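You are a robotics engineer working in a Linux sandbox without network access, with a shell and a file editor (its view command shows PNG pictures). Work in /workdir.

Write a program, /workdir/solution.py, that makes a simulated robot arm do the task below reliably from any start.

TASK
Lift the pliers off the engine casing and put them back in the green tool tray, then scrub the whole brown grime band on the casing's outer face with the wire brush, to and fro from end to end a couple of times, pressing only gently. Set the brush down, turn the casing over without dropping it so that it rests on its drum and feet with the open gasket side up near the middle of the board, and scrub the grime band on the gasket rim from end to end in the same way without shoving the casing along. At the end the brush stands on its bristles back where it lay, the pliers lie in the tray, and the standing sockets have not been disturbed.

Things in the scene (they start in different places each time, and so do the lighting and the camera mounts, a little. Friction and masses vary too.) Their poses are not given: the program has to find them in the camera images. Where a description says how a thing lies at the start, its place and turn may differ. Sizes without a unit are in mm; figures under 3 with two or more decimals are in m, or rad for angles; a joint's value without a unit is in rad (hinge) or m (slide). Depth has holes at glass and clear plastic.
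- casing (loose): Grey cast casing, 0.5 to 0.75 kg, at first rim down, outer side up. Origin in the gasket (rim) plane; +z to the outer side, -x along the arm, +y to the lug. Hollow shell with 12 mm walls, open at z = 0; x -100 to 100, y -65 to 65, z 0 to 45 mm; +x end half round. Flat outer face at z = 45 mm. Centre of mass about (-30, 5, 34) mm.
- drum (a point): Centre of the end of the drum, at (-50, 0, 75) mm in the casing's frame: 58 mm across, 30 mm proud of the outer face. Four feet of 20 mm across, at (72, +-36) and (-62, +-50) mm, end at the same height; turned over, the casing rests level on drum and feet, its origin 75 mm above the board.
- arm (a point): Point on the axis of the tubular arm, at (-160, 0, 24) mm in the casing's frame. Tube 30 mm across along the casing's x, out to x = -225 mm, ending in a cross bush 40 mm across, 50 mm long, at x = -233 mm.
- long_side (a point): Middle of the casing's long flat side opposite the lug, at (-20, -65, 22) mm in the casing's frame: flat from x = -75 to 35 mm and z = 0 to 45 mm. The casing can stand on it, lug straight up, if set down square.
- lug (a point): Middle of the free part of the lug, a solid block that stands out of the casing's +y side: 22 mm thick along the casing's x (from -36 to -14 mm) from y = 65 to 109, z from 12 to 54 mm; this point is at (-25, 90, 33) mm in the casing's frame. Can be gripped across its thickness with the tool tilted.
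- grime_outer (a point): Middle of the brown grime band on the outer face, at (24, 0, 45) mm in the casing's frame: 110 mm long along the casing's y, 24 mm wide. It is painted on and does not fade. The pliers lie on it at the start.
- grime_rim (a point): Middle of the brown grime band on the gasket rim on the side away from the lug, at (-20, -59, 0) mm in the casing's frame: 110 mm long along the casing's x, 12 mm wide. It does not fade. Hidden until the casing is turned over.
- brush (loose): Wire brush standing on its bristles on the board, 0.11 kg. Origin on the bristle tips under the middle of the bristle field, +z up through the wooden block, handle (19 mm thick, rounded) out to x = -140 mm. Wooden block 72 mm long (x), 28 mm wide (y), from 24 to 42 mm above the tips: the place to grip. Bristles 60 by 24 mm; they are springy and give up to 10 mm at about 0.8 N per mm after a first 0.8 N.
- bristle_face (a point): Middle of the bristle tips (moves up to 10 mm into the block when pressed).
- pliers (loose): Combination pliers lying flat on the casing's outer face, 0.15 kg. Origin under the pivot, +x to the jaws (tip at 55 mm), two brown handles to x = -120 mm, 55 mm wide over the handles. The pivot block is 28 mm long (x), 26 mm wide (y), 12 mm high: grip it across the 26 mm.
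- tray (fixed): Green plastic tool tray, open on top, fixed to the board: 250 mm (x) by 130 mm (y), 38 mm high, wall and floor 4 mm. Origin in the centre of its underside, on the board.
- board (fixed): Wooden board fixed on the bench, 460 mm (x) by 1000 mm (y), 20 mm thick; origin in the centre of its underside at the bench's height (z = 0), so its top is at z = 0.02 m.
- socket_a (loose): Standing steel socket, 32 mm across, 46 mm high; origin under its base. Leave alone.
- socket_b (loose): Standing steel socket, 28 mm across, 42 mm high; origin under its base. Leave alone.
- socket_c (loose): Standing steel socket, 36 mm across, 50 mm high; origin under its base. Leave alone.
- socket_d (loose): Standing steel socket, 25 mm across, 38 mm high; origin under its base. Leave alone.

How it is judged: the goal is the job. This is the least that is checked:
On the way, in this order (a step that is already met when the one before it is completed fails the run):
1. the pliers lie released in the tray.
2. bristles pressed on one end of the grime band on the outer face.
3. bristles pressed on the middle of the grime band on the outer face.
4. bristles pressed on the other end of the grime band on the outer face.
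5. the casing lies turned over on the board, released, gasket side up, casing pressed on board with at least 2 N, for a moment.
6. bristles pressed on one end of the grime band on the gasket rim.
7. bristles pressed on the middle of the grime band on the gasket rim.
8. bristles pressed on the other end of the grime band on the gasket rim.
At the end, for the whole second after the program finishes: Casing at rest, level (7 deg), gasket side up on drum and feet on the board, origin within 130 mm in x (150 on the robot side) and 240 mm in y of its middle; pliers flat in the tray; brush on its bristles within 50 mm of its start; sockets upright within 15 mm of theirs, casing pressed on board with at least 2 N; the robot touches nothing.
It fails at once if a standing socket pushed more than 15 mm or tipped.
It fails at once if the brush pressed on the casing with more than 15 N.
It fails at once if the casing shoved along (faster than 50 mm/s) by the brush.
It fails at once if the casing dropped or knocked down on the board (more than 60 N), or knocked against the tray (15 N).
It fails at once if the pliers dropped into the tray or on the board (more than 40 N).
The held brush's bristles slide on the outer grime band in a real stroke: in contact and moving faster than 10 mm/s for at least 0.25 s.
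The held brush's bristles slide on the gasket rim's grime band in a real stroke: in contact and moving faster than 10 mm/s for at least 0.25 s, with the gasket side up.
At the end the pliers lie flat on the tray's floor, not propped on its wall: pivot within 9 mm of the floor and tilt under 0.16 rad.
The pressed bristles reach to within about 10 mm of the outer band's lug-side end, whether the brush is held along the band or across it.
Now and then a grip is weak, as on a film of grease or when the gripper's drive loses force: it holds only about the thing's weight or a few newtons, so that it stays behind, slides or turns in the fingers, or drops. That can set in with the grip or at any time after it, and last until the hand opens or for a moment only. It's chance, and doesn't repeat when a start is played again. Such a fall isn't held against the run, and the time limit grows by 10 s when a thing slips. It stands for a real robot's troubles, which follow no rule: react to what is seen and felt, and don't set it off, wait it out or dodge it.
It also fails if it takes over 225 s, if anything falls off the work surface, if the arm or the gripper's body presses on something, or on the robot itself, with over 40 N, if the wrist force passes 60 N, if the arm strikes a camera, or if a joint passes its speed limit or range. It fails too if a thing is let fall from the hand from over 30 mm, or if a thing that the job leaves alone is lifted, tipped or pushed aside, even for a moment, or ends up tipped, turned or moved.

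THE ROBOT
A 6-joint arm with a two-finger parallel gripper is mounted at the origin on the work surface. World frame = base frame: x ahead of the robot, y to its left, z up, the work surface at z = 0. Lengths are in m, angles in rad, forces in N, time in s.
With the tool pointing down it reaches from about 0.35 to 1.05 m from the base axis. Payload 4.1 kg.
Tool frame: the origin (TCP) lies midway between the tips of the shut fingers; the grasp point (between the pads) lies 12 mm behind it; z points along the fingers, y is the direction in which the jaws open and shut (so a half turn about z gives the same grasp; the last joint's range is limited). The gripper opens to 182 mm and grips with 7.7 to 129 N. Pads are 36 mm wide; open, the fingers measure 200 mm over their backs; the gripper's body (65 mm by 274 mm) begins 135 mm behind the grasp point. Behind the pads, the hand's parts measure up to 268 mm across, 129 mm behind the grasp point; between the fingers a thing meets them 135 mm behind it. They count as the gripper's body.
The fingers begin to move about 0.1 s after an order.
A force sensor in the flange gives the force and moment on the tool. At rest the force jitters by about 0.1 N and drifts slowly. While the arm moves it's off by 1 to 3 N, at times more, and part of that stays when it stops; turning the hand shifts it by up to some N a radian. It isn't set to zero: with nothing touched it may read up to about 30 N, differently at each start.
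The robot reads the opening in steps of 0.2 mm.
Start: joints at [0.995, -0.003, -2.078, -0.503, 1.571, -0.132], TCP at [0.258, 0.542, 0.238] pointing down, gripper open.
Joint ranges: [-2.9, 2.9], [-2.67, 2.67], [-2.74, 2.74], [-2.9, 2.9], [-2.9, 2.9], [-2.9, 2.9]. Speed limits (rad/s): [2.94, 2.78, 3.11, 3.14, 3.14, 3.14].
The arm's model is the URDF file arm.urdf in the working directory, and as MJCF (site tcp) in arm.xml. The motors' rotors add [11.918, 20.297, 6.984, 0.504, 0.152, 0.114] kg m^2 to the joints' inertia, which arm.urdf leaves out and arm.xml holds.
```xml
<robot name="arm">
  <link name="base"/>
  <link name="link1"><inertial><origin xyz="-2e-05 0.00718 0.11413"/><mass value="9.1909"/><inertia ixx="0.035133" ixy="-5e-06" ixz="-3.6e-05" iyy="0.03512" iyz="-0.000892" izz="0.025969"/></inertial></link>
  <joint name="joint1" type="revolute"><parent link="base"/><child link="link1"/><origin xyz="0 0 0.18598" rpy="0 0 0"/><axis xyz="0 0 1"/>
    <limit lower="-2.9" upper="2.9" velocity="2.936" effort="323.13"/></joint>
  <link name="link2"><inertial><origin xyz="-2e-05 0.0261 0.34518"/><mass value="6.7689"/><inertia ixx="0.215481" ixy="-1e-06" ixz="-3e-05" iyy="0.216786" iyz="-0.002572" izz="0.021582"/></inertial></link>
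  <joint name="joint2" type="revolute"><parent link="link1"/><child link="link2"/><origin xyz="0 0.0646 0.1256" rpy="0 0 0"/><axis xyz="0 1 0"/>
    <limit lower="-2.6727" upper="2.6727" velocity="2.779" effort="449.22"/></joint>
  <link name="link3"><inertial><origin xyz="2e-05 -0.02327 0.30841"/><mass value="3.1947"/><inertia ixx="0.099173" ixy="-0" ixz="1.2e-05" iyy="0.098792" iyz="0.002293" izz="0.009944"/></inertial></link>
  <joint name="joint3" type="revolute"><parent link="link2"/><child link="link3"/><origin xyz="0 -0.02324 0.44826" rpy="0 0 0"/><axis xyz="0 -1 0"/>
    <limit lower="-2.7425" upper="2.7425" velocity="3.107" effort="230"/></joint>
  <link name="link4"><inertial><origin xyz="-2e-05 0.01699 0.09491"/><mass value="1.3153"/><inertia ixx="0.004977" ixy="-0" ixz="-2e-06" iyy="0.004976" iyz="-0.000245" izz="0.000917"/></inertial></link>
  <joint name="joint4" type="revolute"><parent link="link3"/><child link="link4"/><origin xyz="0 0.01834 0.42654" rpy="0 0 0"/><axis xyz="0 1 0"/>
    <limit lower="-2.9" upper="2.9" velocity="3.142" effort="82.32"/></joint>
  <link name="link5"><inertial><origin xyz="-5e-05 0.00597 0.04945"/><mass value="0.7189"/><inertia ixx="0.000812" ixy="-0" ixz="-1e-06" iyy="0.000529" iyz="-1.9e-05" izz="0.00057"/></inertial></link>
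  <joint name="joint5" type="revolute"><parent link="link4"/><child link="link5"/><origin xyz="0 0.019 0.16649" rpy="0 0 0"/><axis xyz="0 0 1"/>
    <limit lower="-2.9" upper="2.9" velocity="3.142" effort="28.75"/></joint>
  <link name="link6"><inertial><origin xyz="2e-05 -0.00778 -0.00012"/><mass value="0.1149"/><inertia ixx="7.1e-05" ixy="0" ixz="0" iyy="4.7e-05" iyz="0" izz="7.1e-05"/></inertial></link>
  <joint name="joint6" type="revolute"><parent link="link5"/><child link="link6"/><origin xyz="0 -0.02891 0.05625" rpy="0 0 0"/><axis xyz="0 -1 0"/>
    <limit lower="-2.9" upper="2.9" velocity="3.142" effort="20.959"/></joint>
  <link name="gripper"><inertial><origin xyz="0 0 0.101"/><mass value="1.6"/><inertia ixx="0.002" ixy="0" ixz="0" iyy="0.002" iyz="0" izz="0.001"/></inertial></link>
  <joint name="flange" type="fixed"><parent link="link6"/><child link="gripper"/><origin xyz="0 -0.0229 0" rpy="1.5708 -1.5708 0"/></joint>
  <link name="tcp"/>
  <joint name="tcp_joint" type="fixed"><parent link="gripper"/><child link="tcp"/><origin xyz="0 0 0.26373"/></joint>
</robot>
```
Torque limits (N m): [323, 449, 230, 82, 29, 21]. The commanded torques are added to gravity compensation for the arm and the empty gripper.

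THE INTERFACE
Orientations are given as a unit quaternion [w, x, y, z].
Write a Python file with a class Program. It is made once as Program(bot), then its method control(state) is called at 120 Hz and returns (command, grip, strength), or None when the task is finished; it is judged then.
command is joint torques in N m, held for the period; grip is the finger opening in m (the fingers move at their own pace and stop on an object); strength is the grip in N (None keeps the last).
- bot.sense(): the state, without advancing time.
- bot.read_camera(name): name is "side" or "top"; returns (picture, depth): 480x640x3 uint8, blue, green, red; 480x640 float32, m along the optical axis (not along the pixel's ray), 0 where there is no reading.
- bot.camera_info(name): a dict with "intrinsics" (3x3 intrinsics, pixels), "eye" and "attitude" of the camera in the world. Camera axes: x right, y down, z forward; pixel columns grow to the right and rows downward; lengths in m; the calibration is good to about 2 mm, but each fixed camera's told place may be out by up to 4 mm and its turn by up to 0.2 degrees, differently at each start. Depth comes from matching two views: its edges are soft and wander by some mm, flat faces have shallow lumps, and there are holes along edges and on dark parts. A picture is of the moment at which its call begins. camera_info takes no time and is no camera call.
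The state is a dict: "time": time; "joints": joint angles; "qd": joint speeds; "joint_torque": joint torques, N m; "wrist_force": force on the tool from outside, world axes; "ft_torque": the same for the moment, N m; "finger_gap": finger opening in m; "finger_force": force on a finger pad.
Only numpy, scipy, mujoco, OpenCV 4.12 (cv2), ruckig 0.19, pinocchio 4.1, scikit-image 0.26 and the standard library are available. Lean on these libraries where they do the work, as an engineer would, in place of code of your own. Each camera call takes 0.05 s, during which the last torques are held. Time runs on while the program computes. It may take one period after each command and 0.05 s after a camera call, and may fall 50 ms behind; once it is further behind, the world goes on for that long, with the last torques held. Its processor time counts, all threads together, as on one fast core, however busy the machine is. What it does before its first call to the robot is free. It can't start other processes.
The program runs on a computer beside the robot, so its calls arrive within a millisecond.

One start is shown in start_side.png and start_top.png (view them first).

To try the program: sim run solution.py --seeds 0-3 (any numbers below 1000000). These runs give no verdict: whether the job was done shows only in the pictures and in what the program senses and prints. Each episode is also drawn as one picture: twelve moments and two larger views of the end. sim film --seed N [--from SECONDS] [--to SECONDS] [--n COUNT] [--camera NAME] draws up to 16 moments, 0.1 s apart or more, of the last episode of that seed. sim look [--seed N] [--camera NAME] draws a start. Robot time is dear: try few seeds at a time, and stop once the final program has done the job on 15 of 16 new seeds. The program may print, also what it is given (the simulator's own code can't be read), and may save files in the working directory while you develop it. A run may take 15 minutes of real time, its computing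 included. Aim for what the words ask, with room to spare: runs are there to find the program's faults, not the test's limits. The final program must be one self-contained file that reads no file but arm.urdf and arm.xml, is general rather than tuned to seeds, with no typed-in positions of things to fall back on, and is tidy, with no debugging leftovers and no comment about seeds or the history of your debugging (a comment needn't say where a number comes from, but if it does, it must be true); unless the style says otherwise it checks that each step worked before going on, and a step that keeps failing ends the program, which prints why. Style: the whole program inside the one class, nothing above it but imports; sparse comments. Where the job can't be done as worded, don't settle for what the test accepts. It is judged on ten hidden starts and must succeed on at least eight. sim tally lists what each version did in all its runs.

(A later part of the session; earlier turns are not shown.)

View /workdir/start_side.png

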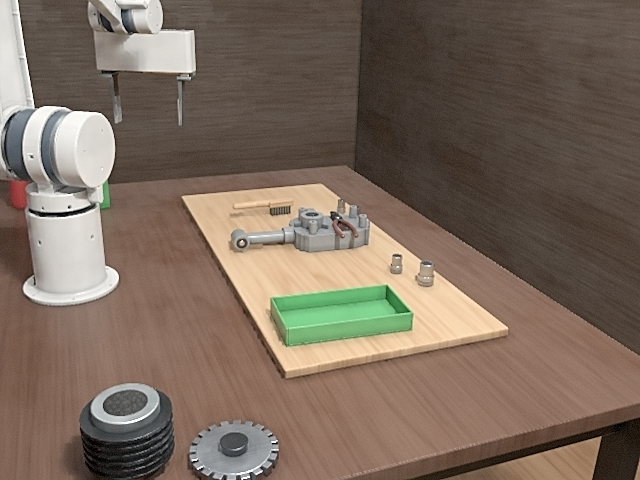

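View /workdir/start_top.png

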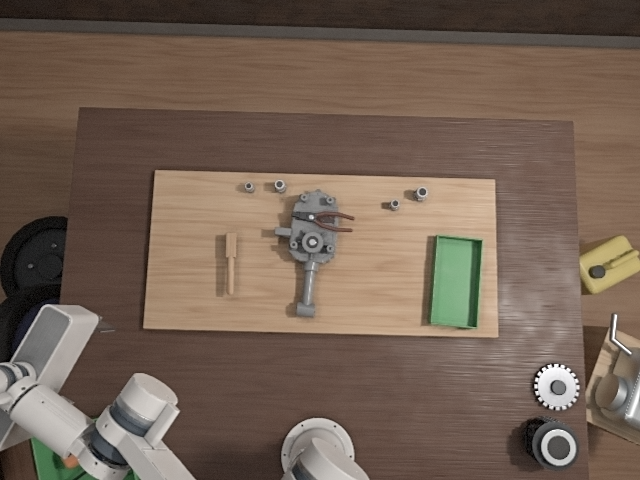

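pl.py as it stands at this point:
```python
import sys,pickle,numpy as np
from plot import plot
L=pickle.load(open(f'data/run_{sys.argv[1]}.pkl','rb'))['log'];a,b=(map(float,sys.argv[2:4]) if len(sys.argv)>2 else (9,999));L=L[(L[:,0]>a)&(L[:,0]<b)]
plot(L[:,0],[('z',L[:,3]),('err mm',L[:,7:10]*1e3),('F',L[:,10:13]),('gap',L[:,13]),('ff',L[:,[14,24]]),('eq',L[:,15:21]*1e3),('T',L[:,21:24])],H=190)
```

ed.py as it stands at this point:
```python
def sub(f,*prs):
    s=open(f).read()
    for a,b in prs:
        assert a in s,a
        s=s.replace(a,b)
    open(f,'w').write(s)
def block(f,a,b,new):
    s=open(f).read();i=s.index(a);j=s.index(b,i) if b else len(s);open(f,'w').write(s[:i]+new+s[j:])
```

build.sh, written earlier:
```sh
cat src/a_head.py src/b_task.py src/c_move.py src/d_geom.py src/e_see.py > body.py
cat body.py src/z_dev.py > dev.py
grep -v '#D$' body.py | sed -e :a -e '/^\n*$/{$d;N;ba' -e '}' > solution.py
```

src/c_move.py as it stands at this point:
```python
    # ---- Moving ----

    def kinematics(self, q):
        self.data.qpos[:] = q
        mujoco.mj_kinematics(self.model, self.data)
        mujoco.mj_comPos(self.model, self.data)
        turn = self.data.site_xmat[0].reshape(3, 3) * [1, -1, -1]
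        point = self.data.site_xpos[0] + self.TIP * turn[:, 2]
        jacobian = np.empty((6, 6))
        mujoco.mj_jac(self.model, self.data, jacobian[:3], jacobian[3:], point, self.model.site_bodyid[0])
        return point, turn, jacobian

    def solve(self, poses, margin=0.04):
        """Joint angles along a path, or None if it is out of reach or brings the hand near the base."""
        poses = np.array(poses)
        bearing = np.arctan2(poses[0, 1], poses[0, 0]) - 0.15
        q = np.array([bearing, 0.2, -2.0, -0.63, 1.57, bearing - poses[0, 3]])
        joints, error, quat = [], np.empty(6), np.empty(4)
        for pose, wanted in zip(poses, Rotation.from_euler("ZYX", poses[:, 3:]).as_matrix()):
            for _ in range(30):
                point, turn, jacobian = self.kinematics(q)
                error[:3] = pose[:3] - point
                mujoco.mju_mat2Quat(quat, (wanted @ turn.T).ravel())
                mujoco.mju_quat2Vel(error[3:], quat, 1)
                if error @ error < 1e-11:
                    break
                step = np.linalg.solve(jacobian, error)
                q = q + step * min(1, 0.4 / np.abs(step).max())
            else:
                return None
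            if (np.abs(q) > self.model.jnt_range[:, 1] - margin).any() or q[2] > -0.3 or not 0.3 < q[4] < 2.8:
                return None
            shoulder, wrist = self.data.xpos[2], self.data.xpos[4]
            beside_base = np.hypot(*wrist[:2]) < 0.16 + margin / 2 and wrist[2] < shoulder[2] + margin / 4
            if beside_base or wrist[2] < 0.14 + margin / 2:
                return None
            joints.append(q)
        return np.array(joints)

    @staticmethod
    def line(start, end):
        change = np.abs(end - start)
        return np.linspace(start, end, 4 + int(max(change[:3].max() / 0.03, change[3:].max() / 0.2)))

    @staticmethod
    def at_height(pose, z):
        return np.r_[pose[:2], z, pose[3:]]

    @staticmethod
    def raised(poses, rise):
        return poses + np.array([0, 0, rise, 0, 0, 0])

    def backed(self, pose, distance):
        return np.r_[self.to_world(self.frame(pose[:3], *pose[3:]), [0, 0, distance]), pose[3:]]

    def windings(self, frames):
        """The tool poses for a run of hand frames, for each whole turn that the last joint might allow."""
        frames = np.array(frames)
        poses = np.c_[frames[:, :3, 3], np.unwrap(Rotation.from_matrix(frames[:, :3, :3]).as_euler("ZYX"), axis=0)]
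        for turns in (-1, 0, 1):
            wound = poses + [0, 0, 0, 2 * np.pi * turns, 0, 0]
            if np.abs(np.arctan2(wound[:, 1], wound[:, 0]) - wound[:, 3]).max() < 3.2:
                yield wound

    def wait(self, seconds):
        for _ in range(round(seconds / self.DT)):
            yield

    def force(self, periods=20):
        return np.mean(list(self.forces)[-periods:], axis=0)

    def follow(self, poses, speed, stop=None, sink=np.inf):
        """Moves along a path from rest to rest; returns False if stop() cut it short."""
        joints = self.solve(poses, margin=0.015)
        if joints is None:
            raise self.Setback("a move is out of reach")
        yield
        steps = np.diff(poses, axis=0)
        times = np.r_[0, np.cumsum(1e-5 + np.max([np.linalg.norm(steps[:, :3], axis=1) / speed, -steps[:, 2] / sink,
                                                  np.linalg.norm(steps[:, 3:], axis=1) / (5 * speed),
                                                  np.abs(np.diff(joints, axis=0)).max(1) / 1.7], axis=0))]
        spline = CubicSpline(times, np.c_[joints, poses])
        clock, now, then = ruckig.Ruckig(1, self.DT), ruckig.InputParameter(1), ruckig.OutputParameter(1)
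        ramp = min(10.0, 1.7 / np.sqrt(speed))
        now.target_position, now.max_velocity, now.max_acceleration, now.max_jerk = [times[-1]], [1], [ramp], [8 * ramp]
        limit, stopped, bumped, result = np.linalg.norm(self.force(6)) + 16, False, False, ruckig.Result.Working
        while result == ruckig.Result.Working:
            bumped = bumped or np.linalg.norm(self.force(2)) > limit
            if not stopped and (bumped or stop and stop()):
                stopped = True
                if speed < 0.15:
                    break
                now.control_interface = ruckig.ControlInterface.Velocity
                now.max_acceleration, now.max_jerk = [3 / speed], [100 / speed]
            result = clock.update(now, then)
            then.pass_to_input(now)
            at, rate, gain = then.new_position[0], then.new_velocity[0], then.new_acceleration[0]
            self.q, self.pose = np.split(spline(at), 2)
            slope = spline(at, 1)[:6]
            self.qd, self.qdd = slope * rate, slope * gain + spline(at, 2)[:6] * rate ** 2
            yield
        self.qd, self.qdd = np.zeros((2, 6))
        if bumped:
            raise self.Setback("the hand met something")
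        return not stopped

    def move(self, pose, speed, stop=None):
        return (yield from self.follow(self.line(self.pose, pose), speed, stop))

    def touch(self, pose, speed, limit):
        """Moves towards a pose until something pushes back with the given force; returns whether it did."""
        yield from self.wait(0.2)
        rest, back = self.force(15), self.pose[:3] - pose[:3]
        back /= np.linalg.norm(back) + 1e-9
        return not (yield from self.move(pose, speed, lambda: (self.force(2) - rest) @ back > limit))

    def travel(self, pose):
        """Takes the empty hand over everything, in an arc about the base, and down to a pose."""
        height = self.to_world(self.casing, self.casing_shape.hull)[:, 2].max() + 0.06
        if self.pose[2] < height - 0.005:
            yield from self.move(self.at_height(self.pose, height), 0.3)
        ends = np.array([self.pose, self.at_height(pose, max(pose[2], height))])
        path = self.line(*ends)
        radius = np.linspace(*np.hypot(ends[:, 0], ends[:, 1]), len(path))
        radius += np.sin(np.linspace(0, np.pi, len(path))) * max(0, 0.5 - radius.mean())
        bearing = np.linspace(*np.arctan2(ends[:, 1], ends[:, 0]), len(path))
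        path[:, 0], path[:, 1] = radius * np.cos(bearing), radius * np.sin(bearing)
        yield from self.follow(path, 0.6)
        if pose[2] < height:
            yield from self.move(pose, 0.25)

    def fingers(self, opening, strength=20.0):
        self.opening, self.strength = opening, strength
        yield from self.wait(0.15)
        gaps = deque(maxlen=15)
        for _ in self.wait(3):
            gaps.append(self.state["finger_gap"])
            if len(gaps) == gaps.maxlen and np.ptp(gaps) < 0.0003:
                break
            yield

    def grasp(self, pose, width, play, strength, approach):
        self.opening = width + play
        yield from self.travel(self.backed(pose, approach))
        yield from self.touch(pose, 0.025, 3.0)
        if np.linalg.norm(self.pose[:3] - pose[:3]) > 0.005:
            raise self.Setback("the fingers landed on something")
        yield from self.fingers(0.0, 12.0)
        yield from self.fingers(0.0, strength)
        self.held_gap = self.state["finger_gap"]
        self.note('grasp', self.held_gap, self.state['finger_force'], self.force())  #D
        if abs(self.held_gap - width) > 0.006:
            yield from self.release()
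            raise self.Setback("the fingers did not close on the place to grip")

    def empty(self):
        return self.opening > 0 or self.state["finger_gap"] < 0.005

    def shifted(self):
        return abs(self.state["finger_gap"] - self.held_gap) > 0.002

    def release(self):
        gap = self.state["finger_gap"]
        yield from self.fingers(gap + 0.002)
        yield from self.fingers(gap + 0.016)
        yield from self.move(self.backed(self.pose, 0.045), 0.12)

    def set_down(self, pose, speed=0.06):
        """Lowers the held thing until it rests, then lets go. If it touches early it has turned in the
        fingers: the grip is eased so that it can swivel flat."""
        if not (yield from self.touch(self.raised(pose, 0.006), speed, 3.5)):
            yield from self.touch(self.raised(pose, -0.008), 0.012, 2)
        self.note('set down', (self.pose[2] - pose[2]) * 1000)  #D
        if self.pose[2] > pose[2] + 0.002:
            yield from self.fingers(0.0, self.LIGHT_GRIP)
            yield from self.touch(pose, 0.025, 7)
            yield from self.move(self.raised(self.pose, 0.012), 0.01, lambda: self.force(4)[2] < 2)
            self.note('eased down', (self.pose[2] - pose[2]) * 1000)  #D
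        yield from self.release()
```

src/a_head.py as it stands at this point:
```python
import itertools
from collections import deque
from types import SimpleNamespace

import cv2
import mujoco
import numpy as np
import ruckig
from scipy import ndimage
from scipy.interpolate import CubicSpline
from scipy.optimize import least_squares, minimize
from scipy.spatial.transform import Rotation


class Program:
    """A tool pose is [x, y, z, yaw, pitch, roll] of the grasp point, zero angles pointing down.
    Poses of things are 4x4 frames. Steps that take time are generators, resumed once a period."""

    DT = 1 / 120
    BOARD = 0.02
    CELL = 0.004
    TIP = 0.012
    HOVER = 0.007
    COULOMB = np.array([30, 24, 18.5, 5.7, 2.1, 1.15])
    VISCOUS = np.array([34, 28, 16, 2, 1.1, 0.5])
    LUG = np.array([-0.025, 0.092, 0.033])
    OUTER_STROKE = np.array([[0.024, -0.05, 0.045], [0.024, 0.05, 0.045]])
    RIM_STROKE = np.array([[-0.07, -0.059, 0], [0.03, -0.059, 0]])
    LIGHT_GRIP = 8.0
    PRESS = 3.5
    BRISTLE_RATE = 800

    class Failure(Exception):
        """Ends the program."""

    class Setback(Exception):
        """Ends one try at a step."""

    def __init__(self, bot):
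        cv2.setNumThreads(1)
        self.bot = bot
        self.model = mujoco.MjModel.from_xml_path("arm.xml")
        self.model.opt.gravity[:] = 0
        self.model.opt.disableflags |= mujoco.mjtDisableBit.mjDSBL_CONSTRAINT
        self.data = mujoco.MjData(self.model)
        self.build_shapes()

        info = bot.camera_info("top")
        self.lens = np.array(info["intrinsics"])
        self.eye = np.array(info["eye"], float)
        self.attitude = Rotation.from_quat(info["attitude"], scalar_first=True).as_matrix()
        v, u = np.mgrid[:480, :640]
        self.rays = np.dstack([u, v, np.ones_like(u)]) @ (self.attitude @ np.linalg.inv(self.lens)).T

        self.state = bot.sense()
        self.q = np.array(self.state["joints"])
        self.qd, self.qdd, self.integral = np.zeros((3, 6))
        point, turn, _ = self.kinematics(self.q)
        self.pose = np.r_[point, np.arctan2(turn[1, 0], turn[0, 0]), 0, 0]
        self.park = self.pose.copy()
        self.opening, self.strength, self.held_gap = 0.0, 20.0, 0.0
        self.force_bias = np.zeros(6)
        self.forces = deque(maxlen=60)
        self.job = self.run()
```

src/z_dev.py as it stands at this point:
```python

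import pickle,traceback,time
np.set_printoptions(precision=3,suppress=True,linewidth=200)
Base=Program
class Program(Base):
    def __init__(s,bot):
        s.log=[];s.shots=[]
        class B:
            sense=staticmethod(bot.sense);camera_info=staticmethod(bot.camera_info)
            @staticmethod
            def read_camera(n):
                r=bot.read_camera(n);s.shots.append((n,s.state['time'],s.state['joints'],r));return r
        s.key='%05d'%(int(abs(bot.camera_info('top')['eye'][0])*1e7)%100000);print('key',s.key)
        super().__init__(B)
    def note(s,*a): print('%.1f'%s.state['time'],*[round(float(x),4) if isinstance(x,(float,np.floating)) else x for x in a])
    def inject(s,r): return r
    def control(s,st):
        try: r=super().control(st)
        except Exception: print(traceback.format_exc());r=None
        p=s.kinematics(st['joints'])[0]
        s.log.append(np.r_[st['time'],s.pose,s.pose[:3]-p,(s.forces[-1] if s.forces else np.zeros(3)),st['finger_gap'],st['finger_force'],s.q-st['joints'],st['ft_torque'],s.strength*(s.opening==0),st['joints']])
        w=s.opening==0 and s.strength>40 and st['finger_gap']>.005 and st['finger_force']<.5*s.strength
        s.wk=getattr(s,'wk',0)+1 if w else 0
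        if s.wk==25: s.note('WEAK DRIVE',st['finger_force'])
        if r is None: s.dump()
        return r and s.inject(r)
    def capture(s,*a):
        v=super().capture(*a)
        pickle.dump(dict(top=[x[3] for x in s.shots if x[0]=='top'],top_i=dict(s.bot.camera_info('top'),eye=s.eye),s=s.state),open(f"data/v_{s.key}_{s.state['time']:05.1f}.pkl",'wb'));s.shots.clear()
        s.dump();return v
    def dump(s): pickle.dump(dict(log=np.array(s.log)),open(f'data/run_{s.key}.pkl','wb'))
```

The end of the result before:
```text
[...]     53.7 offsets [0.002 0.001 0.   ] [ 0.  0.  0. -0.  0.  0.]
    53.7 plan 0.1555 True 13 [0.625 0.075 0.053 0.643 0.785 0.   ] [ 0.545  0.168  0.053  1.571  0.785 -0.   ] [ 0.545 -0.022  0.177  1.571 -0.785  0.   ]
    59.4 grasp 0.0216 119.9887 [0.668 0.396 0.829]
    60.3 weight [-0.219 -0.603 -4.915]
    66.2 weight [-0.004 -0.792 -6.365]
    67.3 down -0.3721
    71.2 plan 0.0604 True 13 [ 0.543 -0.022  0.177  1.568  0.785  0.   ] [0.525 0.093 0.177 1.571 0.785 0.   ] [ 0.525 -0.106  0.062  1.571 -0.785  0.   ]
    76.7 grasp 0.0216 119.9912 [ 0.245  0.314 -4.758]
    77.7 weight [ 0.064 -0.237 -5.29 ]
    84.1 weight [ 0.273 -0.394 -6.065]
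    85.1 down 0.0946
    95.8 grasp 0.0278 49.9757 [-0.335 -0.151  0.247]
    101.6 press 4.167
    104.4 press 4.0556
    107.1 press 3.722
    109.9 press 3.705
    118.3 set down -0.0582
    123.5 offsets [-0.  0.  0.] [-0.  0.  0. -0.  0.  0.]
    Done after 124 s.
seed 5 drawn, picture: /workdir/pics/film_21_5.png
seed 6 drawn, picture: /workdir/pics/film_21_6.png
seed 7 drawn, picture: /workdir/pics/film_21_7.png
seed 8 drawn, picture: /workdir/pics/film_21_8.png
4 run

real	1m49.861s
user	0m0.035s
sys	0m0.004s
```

```bash
cd /workdir; python pl.py 17460 59 71; sim film --seed 6 --from 66.8 --to 70.5 --n 16 --camera side
```

View /workdir/m.png

```text
picture: /workdir/pics/part_0_6.png
```

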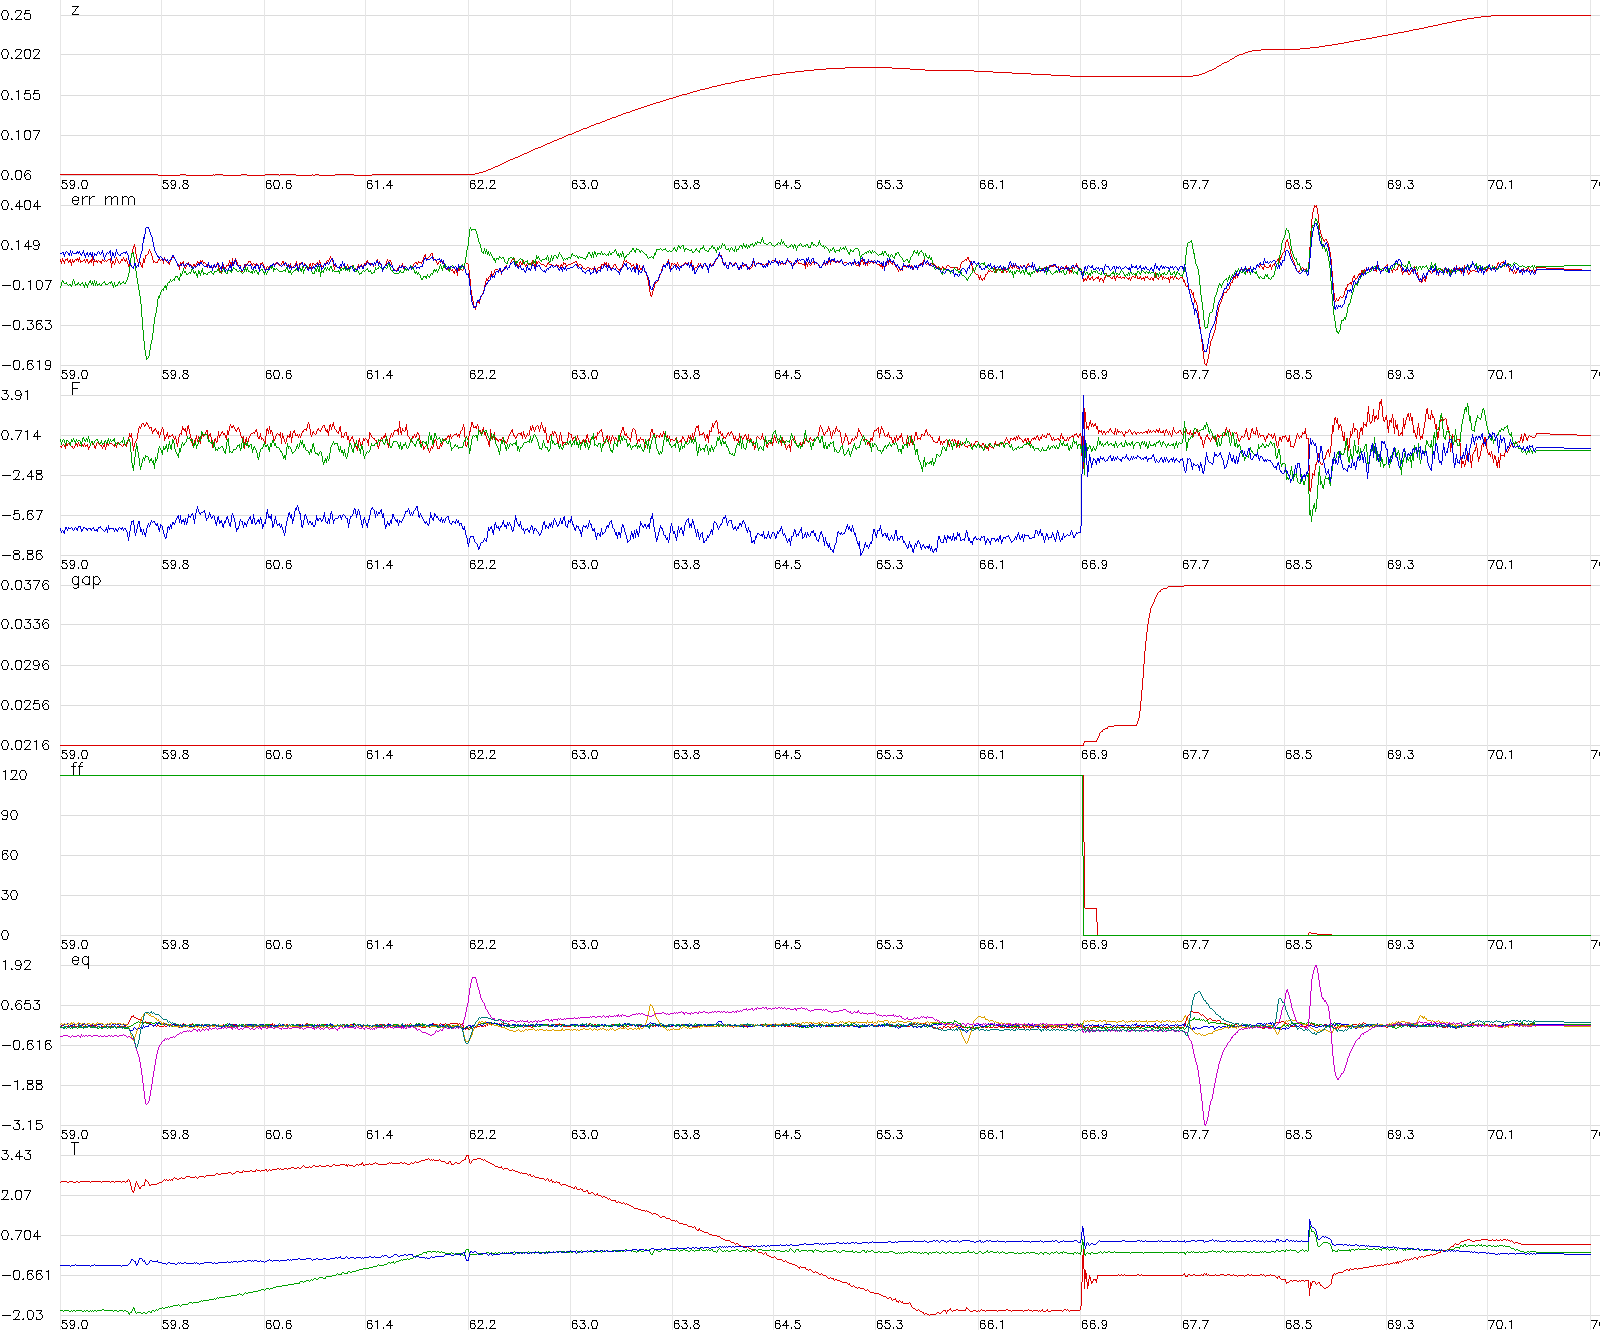

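```bash
cd /workdir; python - <<'E'
from ed import *
sub('src/c_move.py',("height = self.to_world(self.casing, self.casing_shape.hull)[:, 2].max() + 0.06","height = max(pose[2], self.to_world(self.casing, self.casing_shape.hull)[:, 2].max() + 0.06)"),("self.at_height(pose, max(pose[2], height))","self.at_height(pose, height)"),("height), 0.3)","height), 0.4)"))
sub('src/a_head.py',("self.park = self.pose.copy()","self.park = self.at_height(self.pose, self.BOARD + 0.24)"))
sub('src/z_dev.py',("    def inject(s,r): return r\n",'''    n=0;t0=0;latched=None
    def grasp(s,*a):
        yield from super().grasp(*a)
        s.n+=1;s.t0=s.state['time'];s.live=True
    def persist(s,name,*a,**k):
        if any(w in name for w in FAULTS.get(s.key+'skip',[])): return
        yield from super().persist(name,*a,**k)
    def inject(s,r):
        if r[1]>0: s.live=False
        for n,at,kind,dur in FAULTS.get(s.key,[]):
            if n==s.n and s.live and at<s.state['time']-s.t0<at+dur:
                if s.latched!=(n,at): s.latched=(n,at);s.note('INJECT',kind,dur,s.pose)
                return (r[0],r[1],7.7) if kind=='weak' else (r[0],s.held_gap+(.001 if kind=='loose' else .006),7.7)
        return r
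'''),("Base=Program","exec(open('faults.py').read())\nBase=Program"))
E
cat > faults.py <<'E'
FAULTS={'90919':[(1,1.5,'drop',.6),(3,2.0,'drop',.6)],
'17460':[(1,1.2,'loose',.04),(2,1.8,'loose',.04),(3,1.8,'weak',99),(4,0,'weak',99),(5,4.5,'weak',99),(6,9,'weak',99),(7,2,'weak',99)],'17460skip':['rim'],
'30257':[(1,2.3,'drop',.6),(2,9,'drop',1.5),(3,9,'drop',1.5)],'30257skip':['rim','turn'],
'55788':[(2,5,'drop',1),(4,4,'drop',1),(5,7,'drop',1.5)],'55788skip':['outer']}
E
sh build.sh; rm data/v_*; time sim run dev.py --seeds 5-8 > o.txt; grep -v -E "outline|sockets|press [0-9]|calib" o.txt
```

```text
seed 5: ran (136.22 s, 4.08 s of it while the program computed)
  peaks (forces smoothed over 0.04 s; joint_speed as a share of its limit): {'wrist_N': 27.69, 'joint_speed': 0.58}
  printed:
    key 90919
    0.6 casing 0 [0.486 0.115 0.021] 3.0055 -0.0177 -0.0077 0.0024
    5.4 casing 0 [0.485 0.114 0.021] 3.0055 -0.0177 -0.0077 0.0024
    5.4 pliers [0.464 0.113 0.079] -1.8245 1.2107
    5.4 ends 232 134 0.1638
    5.4 brush [ 0.498 -0.275  0.021] [-0.705  0.006 -0.   ] 416
    5.4 == putting the pliers in the tray
    5.4 pliers [0.464 0.113 0.079] -1.8245 1.2107
    10.9 grasp 0.0257 46.8338 [ 0.381 -0.6   -0.536]
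    12.4 INJECT drop 0.6 [0.477 0.236 0.129 0.649 0.    0.   ]
    12.7 WEAK DRIVE 0.0
    15.9 set down -2.0582
    19.6 casing 0 [0.485 0.114 0.02 ] 3.006 -0.0093 -0.0038 0.0019
    20.0 pliers [0.493 0.299 0.037] -3.0078 1.2282
    20.0 == scrubbing the outer band
    20.0 ends 230 137 0.16
    20.0 brush [ 0.498 -0.275  0.021] [-0.706  0.004 -0.   ] 406
    25.4 grasp 0.0278 49.9725 [-0.21   0.364  0.057]
    48.7 set down -0.1582
    53.3 casing 0 [0.485 0.115 0.021] 2.9894 -0.0103 -0.0044 0.0017
    53.8 ends 229 135 0.1613
    53.8 brush [ 0.497 -0.275  0.021] [-0.698  0.009 -0.   ] 404
    53.8 offsets [-0.001 -0.     0.   ] [ 0.  0.  0. -0.  0.  0.]
    53.8 == turning the casing over
    53.8 plan 0.2206 True 13 [ 0.497  0.018  0.053 -1.712  0.785  0.   ] [ 0.573 -0.167  0.053 -1.571  0.785  0.   ] [ 0.573  0.023  0.177 -1.571 -0.785  0.   ]
    59.5 grasp 0.0216 119.9985 [-0.834  0.567  2.579]
    59.7 WEAK DRIVE 44.1232
    60.5 weight [-0.239  1.229 -5.644]
    61.5 INJECT drop 0.6 [ 0.532 -0.067  0.06  -1.647  0.785  0.   ]
    62 s, turning the casing over: the casing slipped or touched something.
    61.7 WEAK DRIVE 0.0
    62.2 set down 20.1704
    62.9 eased down 19.8493
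    67.3 casing 0 [0.516 0.014 0.02 ] 3.0813 -0.0035 0.0083 0.0019
    67.7 == turning the casing over
    67.7 plan 0.1194 True 13 [ 0.536 -0.081  0.053 -1.64   0.785  0.   ] [ 0.573 -0.167  0.053 -1.571  0.785  0.   ] [ 0.573  0.023  0.177 -1.571 -0.785  0.   ]
    73.5 grasp 0.0216 119.9912 [-0.447  0.362  3.883]
    74.5 weight [ 0.016  0.676 -6.485]
    79.6 weight [-0.016  0.715 -6.683]
    80.6 down 0.0946
    84.6 casing 1 [ 0.549 -0.009  0.083] -3.1337 0.0083 -0.027 0.0023
    85.0 == turning the casing over
    85.0 plan 0.0619 True 13 [ 0.573  0.023  0.177 -1.57   0.785  0.   ] [ 0.573 -0.067  0.177 -1.571  0.785  0.   ] [ 0.573  0.132  0.062 -1.571 -0.785  0.   ]
    90.5 grasp 0.0216 119.9981 [0.198 0.612 0.58 ]
    91.5 weight [ 0.003  0.696 -6.089]
    97.6 weight [ 0.087  0.973 -6.524]
    98.6 down 0.5612
    103.0 casing 2 [0.548 0.043 0.095] 3.1313 0.0006 0.0106 0.0022
    103.5 == scrubbing the rim band
    103.5 ends 217 126 0.162
    103.5 brush [ 0.498 -0.274  0.02 ] [-0.686  0.01   0.   ] 383
    108.6 grasp 0.0278 49.9679 [-0.937  0.514 -0.3  ]
    129.6 set down 0.0418
    134.2 casing 2 [0.547 0.042 0.096] 3.138 -0.0041 -0.0039 0.0023
    134.7 ends 217 131 0.1614
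    134.7 brush [ 0.497 -0.275  0.022] [-0.703 -0.003  0.   ] 387
    134.7 offsets [-0.001 -0.     0.   ] [ 0. -0.  0.  0. -0.  0.]
    134.7 pliers [0.493 0.299 0.037] -3.0068 1.2247
    Done after 135 s.
seed 6: ran (113.92 s, 3.73 s of it while the program computed)
  peaks (forces smoothed over 0.04 s; joint_speed as a share of its limit): {'wrist_N': 13.06, 'joint_speed': 0.55}
  printed:
    key 17460
    0.5 casing 0 [ 0.611 -0.145  0.022] -0.6803 -0.0047 -0.007 0.0022
    5.1 casing 0 [ 0.61  -0.145  0.022] -0.6803 -0.0047 -0.007 0.0022
    5.1 pliers [ 0.633 -0.155  0.078] 0.8628 0.95
    5.1 ends 131 239 0.162
    5.1 brush [ 0.38  -0.33   0.021] [-2.232  0.017  0.   ] 417
    5.1 == putting the pliers in the tray
    5.1 pliers [ 0.633 -0.155  0.078] 0.8628 0.95
    10.6 grasp 0.0257 48.0624 [-0.433 -0.145 -0.008]
    11.8 INJECT loose 0.04 [ 0.627 -0.094  0.129  0.781  0.     0.   ]
    16.2 set down 3.6417
    17.1 eased down 0.0
    20.8 casing 0 [ 0.61  -0.142  0.02 ] -0.6728 0.0006 0.0049 0.0017
    21.3 pliers [0.538 0.344 0.035] 0.1613 1.6502
    21.3 == scrubbing the outer band
    21.3 ends 134 233 0.1629
    21.3 brush [ 0.379 -0.33   0.021] [-2.229  0.021  0.   ] 409
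    26.8 grasp 0.0278 49.9937 [1.073 1.229 0.081]
    28.6 INJECT loose 0.04 [ 0.482 -0.265  0.151 -2.237  0.     0.   ]
    35.4 set down 3.5417
    36.9 eased down 4.7985
    41.6 casing 0 [ 0.61  -0.144  0.021] -0.6783 -0.001 0.0001 0.0018
    42.1 ends 125 236 0.1665
    42.1 brush [ 0.379 -0.329  0.022] [-2.249  0.021  0.   ] 412
    42.1 offsets [-0.    -0.001  0.   ] [0. 0. 0. 0. 0. 0.]
    42 s, scrubbing the outer band: the bristles did not press as they should.
    42.2 casing 0 [ 0.61  -0.144  0.021] -0.6837 0.0013 0.0002 0.0017
    42.7 == scrubbing the outer band
    42.7 ends 133 228 0.1658
    42.7 brush [ 0.38 -0.33  0.02] [-2.23   0.024  0.   ] 416
    47.9 grasp 0.0278 49.9834 [ 1.31   0.512 -0.063]
    49.7 INJECT weak 99 [ 0.483 -0.265  0.151 -2.238  0.     0.   ]
    49.9 WEAK DRIVE 7.6894
    69.7 set down -0.3582
    74.4 casing 0 [ 0.611 -0.142  0.021] -0.663 -0.0009 0.0026 0.0017
    74.8 ends 130 229 0.1645
    74.8 brush [ 0.381 -0.329  0.021] [-2.232  0.018  0.   ] 411
    74.8 offsets [-0.001  0.     0.   ] [ 0.001  0.    -0.     0.     0.    -0.   ]
    74.8 == turning the casing over
    74.8 plan 0.2224 True 13 [ 0.647 -0.058  0.053  0.898  0.785  0.   ] [ 0.551  0.119  0.053  1.321  0.785 -0.   ] [ 0.504 -0.065  0.177  1.321 -0.785  0.   ]
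    80.7 grasp 0.0216 119.991 [-0.529  1.261  1.495]
    80.7 INJECT weak 99 [ 0.647 -0.058  0.053  0.898  0.785  0.   ]
    80.9 WEAK DRIVE 7.7002
    81.7 weight [ 0.207  0.097 -4.6  ]
    87.7 weight [ 0.493 -0.278 -7.424]
    88.6 down 0.5612
    92.7 casing 1 [ 0.547 -0.006  0.084] -0.3413 0.0054 -0.0368 0.002
    93.1 == turning the casing over
    93.1 plan 0.0732 True 13 [ 0.514 -0.026  0.177  1.265  0.785  0.   ] [0.56  0.098 0.177 1.321 0.785 0.   ] [ 0.51  -0.095  0.062  1.321 -0.785  0.   ]
    98.5 grasp 0.0216 119.9923 [ 0.5    0.502 -4.209]
    99.5 weight [ 0.261  0.087 -6.365]
    103.0 INJECT weak 99 [ 0.529 -0.024  0.166  1.321 -0.012 -0.   ]
    103 s: the casing touched down while tipping.
    107.5 down -1.7055
    111.9 casing 2 [ 0.553 -0.026  0.096] -0.266 -0.0023 -0.0009 0.0023
    112.4 pliers [0.538 0.344 0.035] 0.1614 1.6504
    Done after 112 s.
seed 7: ran (91.33 s, 2.47 s of it while the program computed)
  peaks (forces smoothed over 0.04 s; joint_speed as a share of its limit): {'wrist_N': 20.68, 'joint_speed': 0.55}
  printed:
    key 30257
    0.6 casing 0 [0.633 0.098 0.021] -0.7637 -0.0089 0.0007 0.0022
    5.2 casing 0 [0.631 0.099 0.021] -0.7637 -0.0089 0.0007 0.0022
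    5.2 pliers [0.653 0.095 0.077] 0.8317 0.9751
    5.2 ends 225 138 0.1647
    5.2 brush [0.47  0.371 0.02 ] [-1.327  0.011 -0.   ] 406
    5.2 == putting the pliers in the tray
    5.2 pliers [0.653 0.095 0.077] 0.8317 0.9751
    10.4 grasp 0.0257 47.8305 [-0.404  0.017  0.646]
    12.7 INJECT drop 0.6 [ 0.552 -0.208  0.129  0.2    0.     0.   ]
    12.9 WEAK DRIVE 0.0
    16.2 set down -2.0582
    21.0 casing 0 [0.63  0.1   0.021] -0.7623 -0.0067 -0.0006 0.0018
    21.3 pliers [ 0.551 -0.262  0.037] 0.0425 1.5072
    21.3 == scrubbing the outer band
    21.3 ends 234 143 0.1648
    21.3 brush [0.47  0.371 0.02 ] [-1.328  0.009 -0.   ] 421
    26.3 grasp 0.0278 49.9899 [0.4   0.405 0.482]
    35.3 INJECT drop 1.5 [0.676 0.113 0.098 0.806 0.    0.   ]
    35.5 WEAK DRIVE 0.0
    37 s, scrubbing the outer band: it slipped out of the fingers.
    40.5 casing 0 [0.631 0.1   0.021] -0.7648 -0.0118 -0.0009 0.0018
    40.9 == scrubbing the outer band
    40.9 ends 217 138 0.1589
    40.9 brush [0.679 0.118 0.067] [0.822 0.007 0.   ] 390
    45.3 grasp 0.0278 49.9947 [-0.197 -0.477 -0.072]
    54.3 INJECT drop 1.5 [0.643 0.078 0.098 0.807 0.    0.   ]
    54.5 WEAK DRIVE 0.0
    56 s, scrubbing the outer band: it slipped out of the fingers.
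    59.3 casing 0 [0.631 0.1   0.021] -0.7603 -0.0089 0.0001 0.0021
    59.7 == scrubbing the outer band
    59.7 ends 225 118 0.1622
    59.7 brush [0.647 0.084 0.066] [0.816 0.018 0.   ] 392
    64.1 grasp 0.0278 49.9758 [ 0.204 -0.279  0.37 ]
    85.4 set down 0.0418
    89.6 casing 0 [0.631 0.101 0.02 ] -0.7576 -0.0067 -0.0003 0.0018
    90.0 ends 230 134 0.1655
    90.0 brush [0.467 0.374 0.02 ] [-1.339  0.019  0.   ] 415
    90.0 offsets [-0.004 -0.002  0.   ] [-0.001 -0.     0.    -0.    -0.     0.   ]
    Stopped: the casing or the pliers are no longer where they were put.
seed 8: ran (68.88 s, 3.38 s of it while the program computed)
  peaks (forces smoothed over 0.04 s; joint_speed as a share of its limit): {'wrist_N': 11.05, 'joint_speed': 0.55}
  printed:
    key 55788
    0.5 casing 0 [ 0.571 -0.     0.022] -0.9296 -0.0057 0.0116 0.0025
    5.4 casing 0 [0.57  0.001 0.022] -0.9296 -0.0057 0.0116 0.0025
    5.4 pliers [ 0.583 -0.017  0.079] 0.6175 1.2825
    5.4 ends 224 138 0.1623
    5.4 brush [ 0.568 -0.415  0.02 ] [0.591 0.024 0.   ] 407
    5.4 == putting the pliers in the tray
    5.4 pliers [ 0.583 -0.017  0.079] 0.6175 1.2825
    10.7 grasp 0.0259 46.8027 [-0.839 -0.431  0.539]
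    16.1 set down 0.0418
    19.7 casing 0 [0.569 0.001 0.021] -0.9308 -0.0009 0.0116 0.002
    20.2 pliers [0.53  0.35  0.037] -0.0269 1.7837
    20.2 == turning the casing over
    20.2 plan 0.1558 True 13 [0.625 0.076 0.053 0.641 0.785 0.   ] [ 0.545  0.169  0.053  1.571  0.785 -0.   ] [ 0.545 -0.021  0.177  1.571 -0.785  0.   ]
    26.1 grasp 0.0216 119.984 [-0.102  0.013  2.549]
    27.0 weight [ 0.018  0.071 -5.122]
    31.1 INJECT drop 1 [ 0.545  0.098  0.162  1.571 -0.013  0.   ]
    31 s: the casing touched down while tipping.
    32 s, turning the casing over: the casing slipped out of the fingers.
    35.5 casing 0 [0.569 0.085 0.021] -0.0072 -0.0053 -0.0321 0.0021
    36.0 == turning the casing over
    36.0 plan 0.084 True 13 [0.541 0.18  0.053 1.586 0.785 0.   ] [ 0.545  0.169  0.053  1.571  0.785 -0.   ] [ 0.545 -0.021  0.177  1.571 -0.785  0.   ]
    41.3 grasp 0.0216 119.9833 [0.359 0.066 1.284]
    42.3 weight [-0.408  0.038 -5.313]
    46.6 weight [-0.025 -0.492 -6.197]
    47.6 down 0.2946
    51.7 casing 1 [0.572 0.008 0.084] -0.0379 0.0009 -0.0369 0.0023
    52.0 == turning the casing over
    52.0 plan 0.0602 True 13 [ 0.543 -0.021  0.177  1.568  0.785  0.   ] [0.525 0.094 0.177 1.571 0.785 0.   ] [ 0.525 -0.105  0.062  1.571 -0.785  0.   ]
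    57.5 grasp 0.0216 119.9911 [ 0.444 -0.548 -5.037]
    58.5 weight [-0.024 -0.704 -5.633]
    61.5 INJECT drop 1 [ 0.525 -0.007  0.178  1.571  0.152  0.   ]
    62 s: the casing touched down while tipping.
    62 s, turning the casing over: the hand met something.
    61.8 WEAK DRIVE 0.4233
    62.4 set down 131.9343
    63.3 eased down 132.3709
    67.2 casing 1 [0.549 0.059 0.107] -0.0112 0.0663 0.5803 0.0024
    Stopped: the casing lies in no pose that it can be handled from.
seed 5 drawn, picture: /workdir/pics/film_25_5.png
seed 6 drawn, picture: /workdir/pics/film_25_6.png
seed 7 drawn, picture: /workdir/pics/film_25_7.png
seed 8 drawn, picture: /workdir/pics/film_25_8.png
4 run

real	2m14.045s
user	0m0.034s
sys	0m0.008s
```

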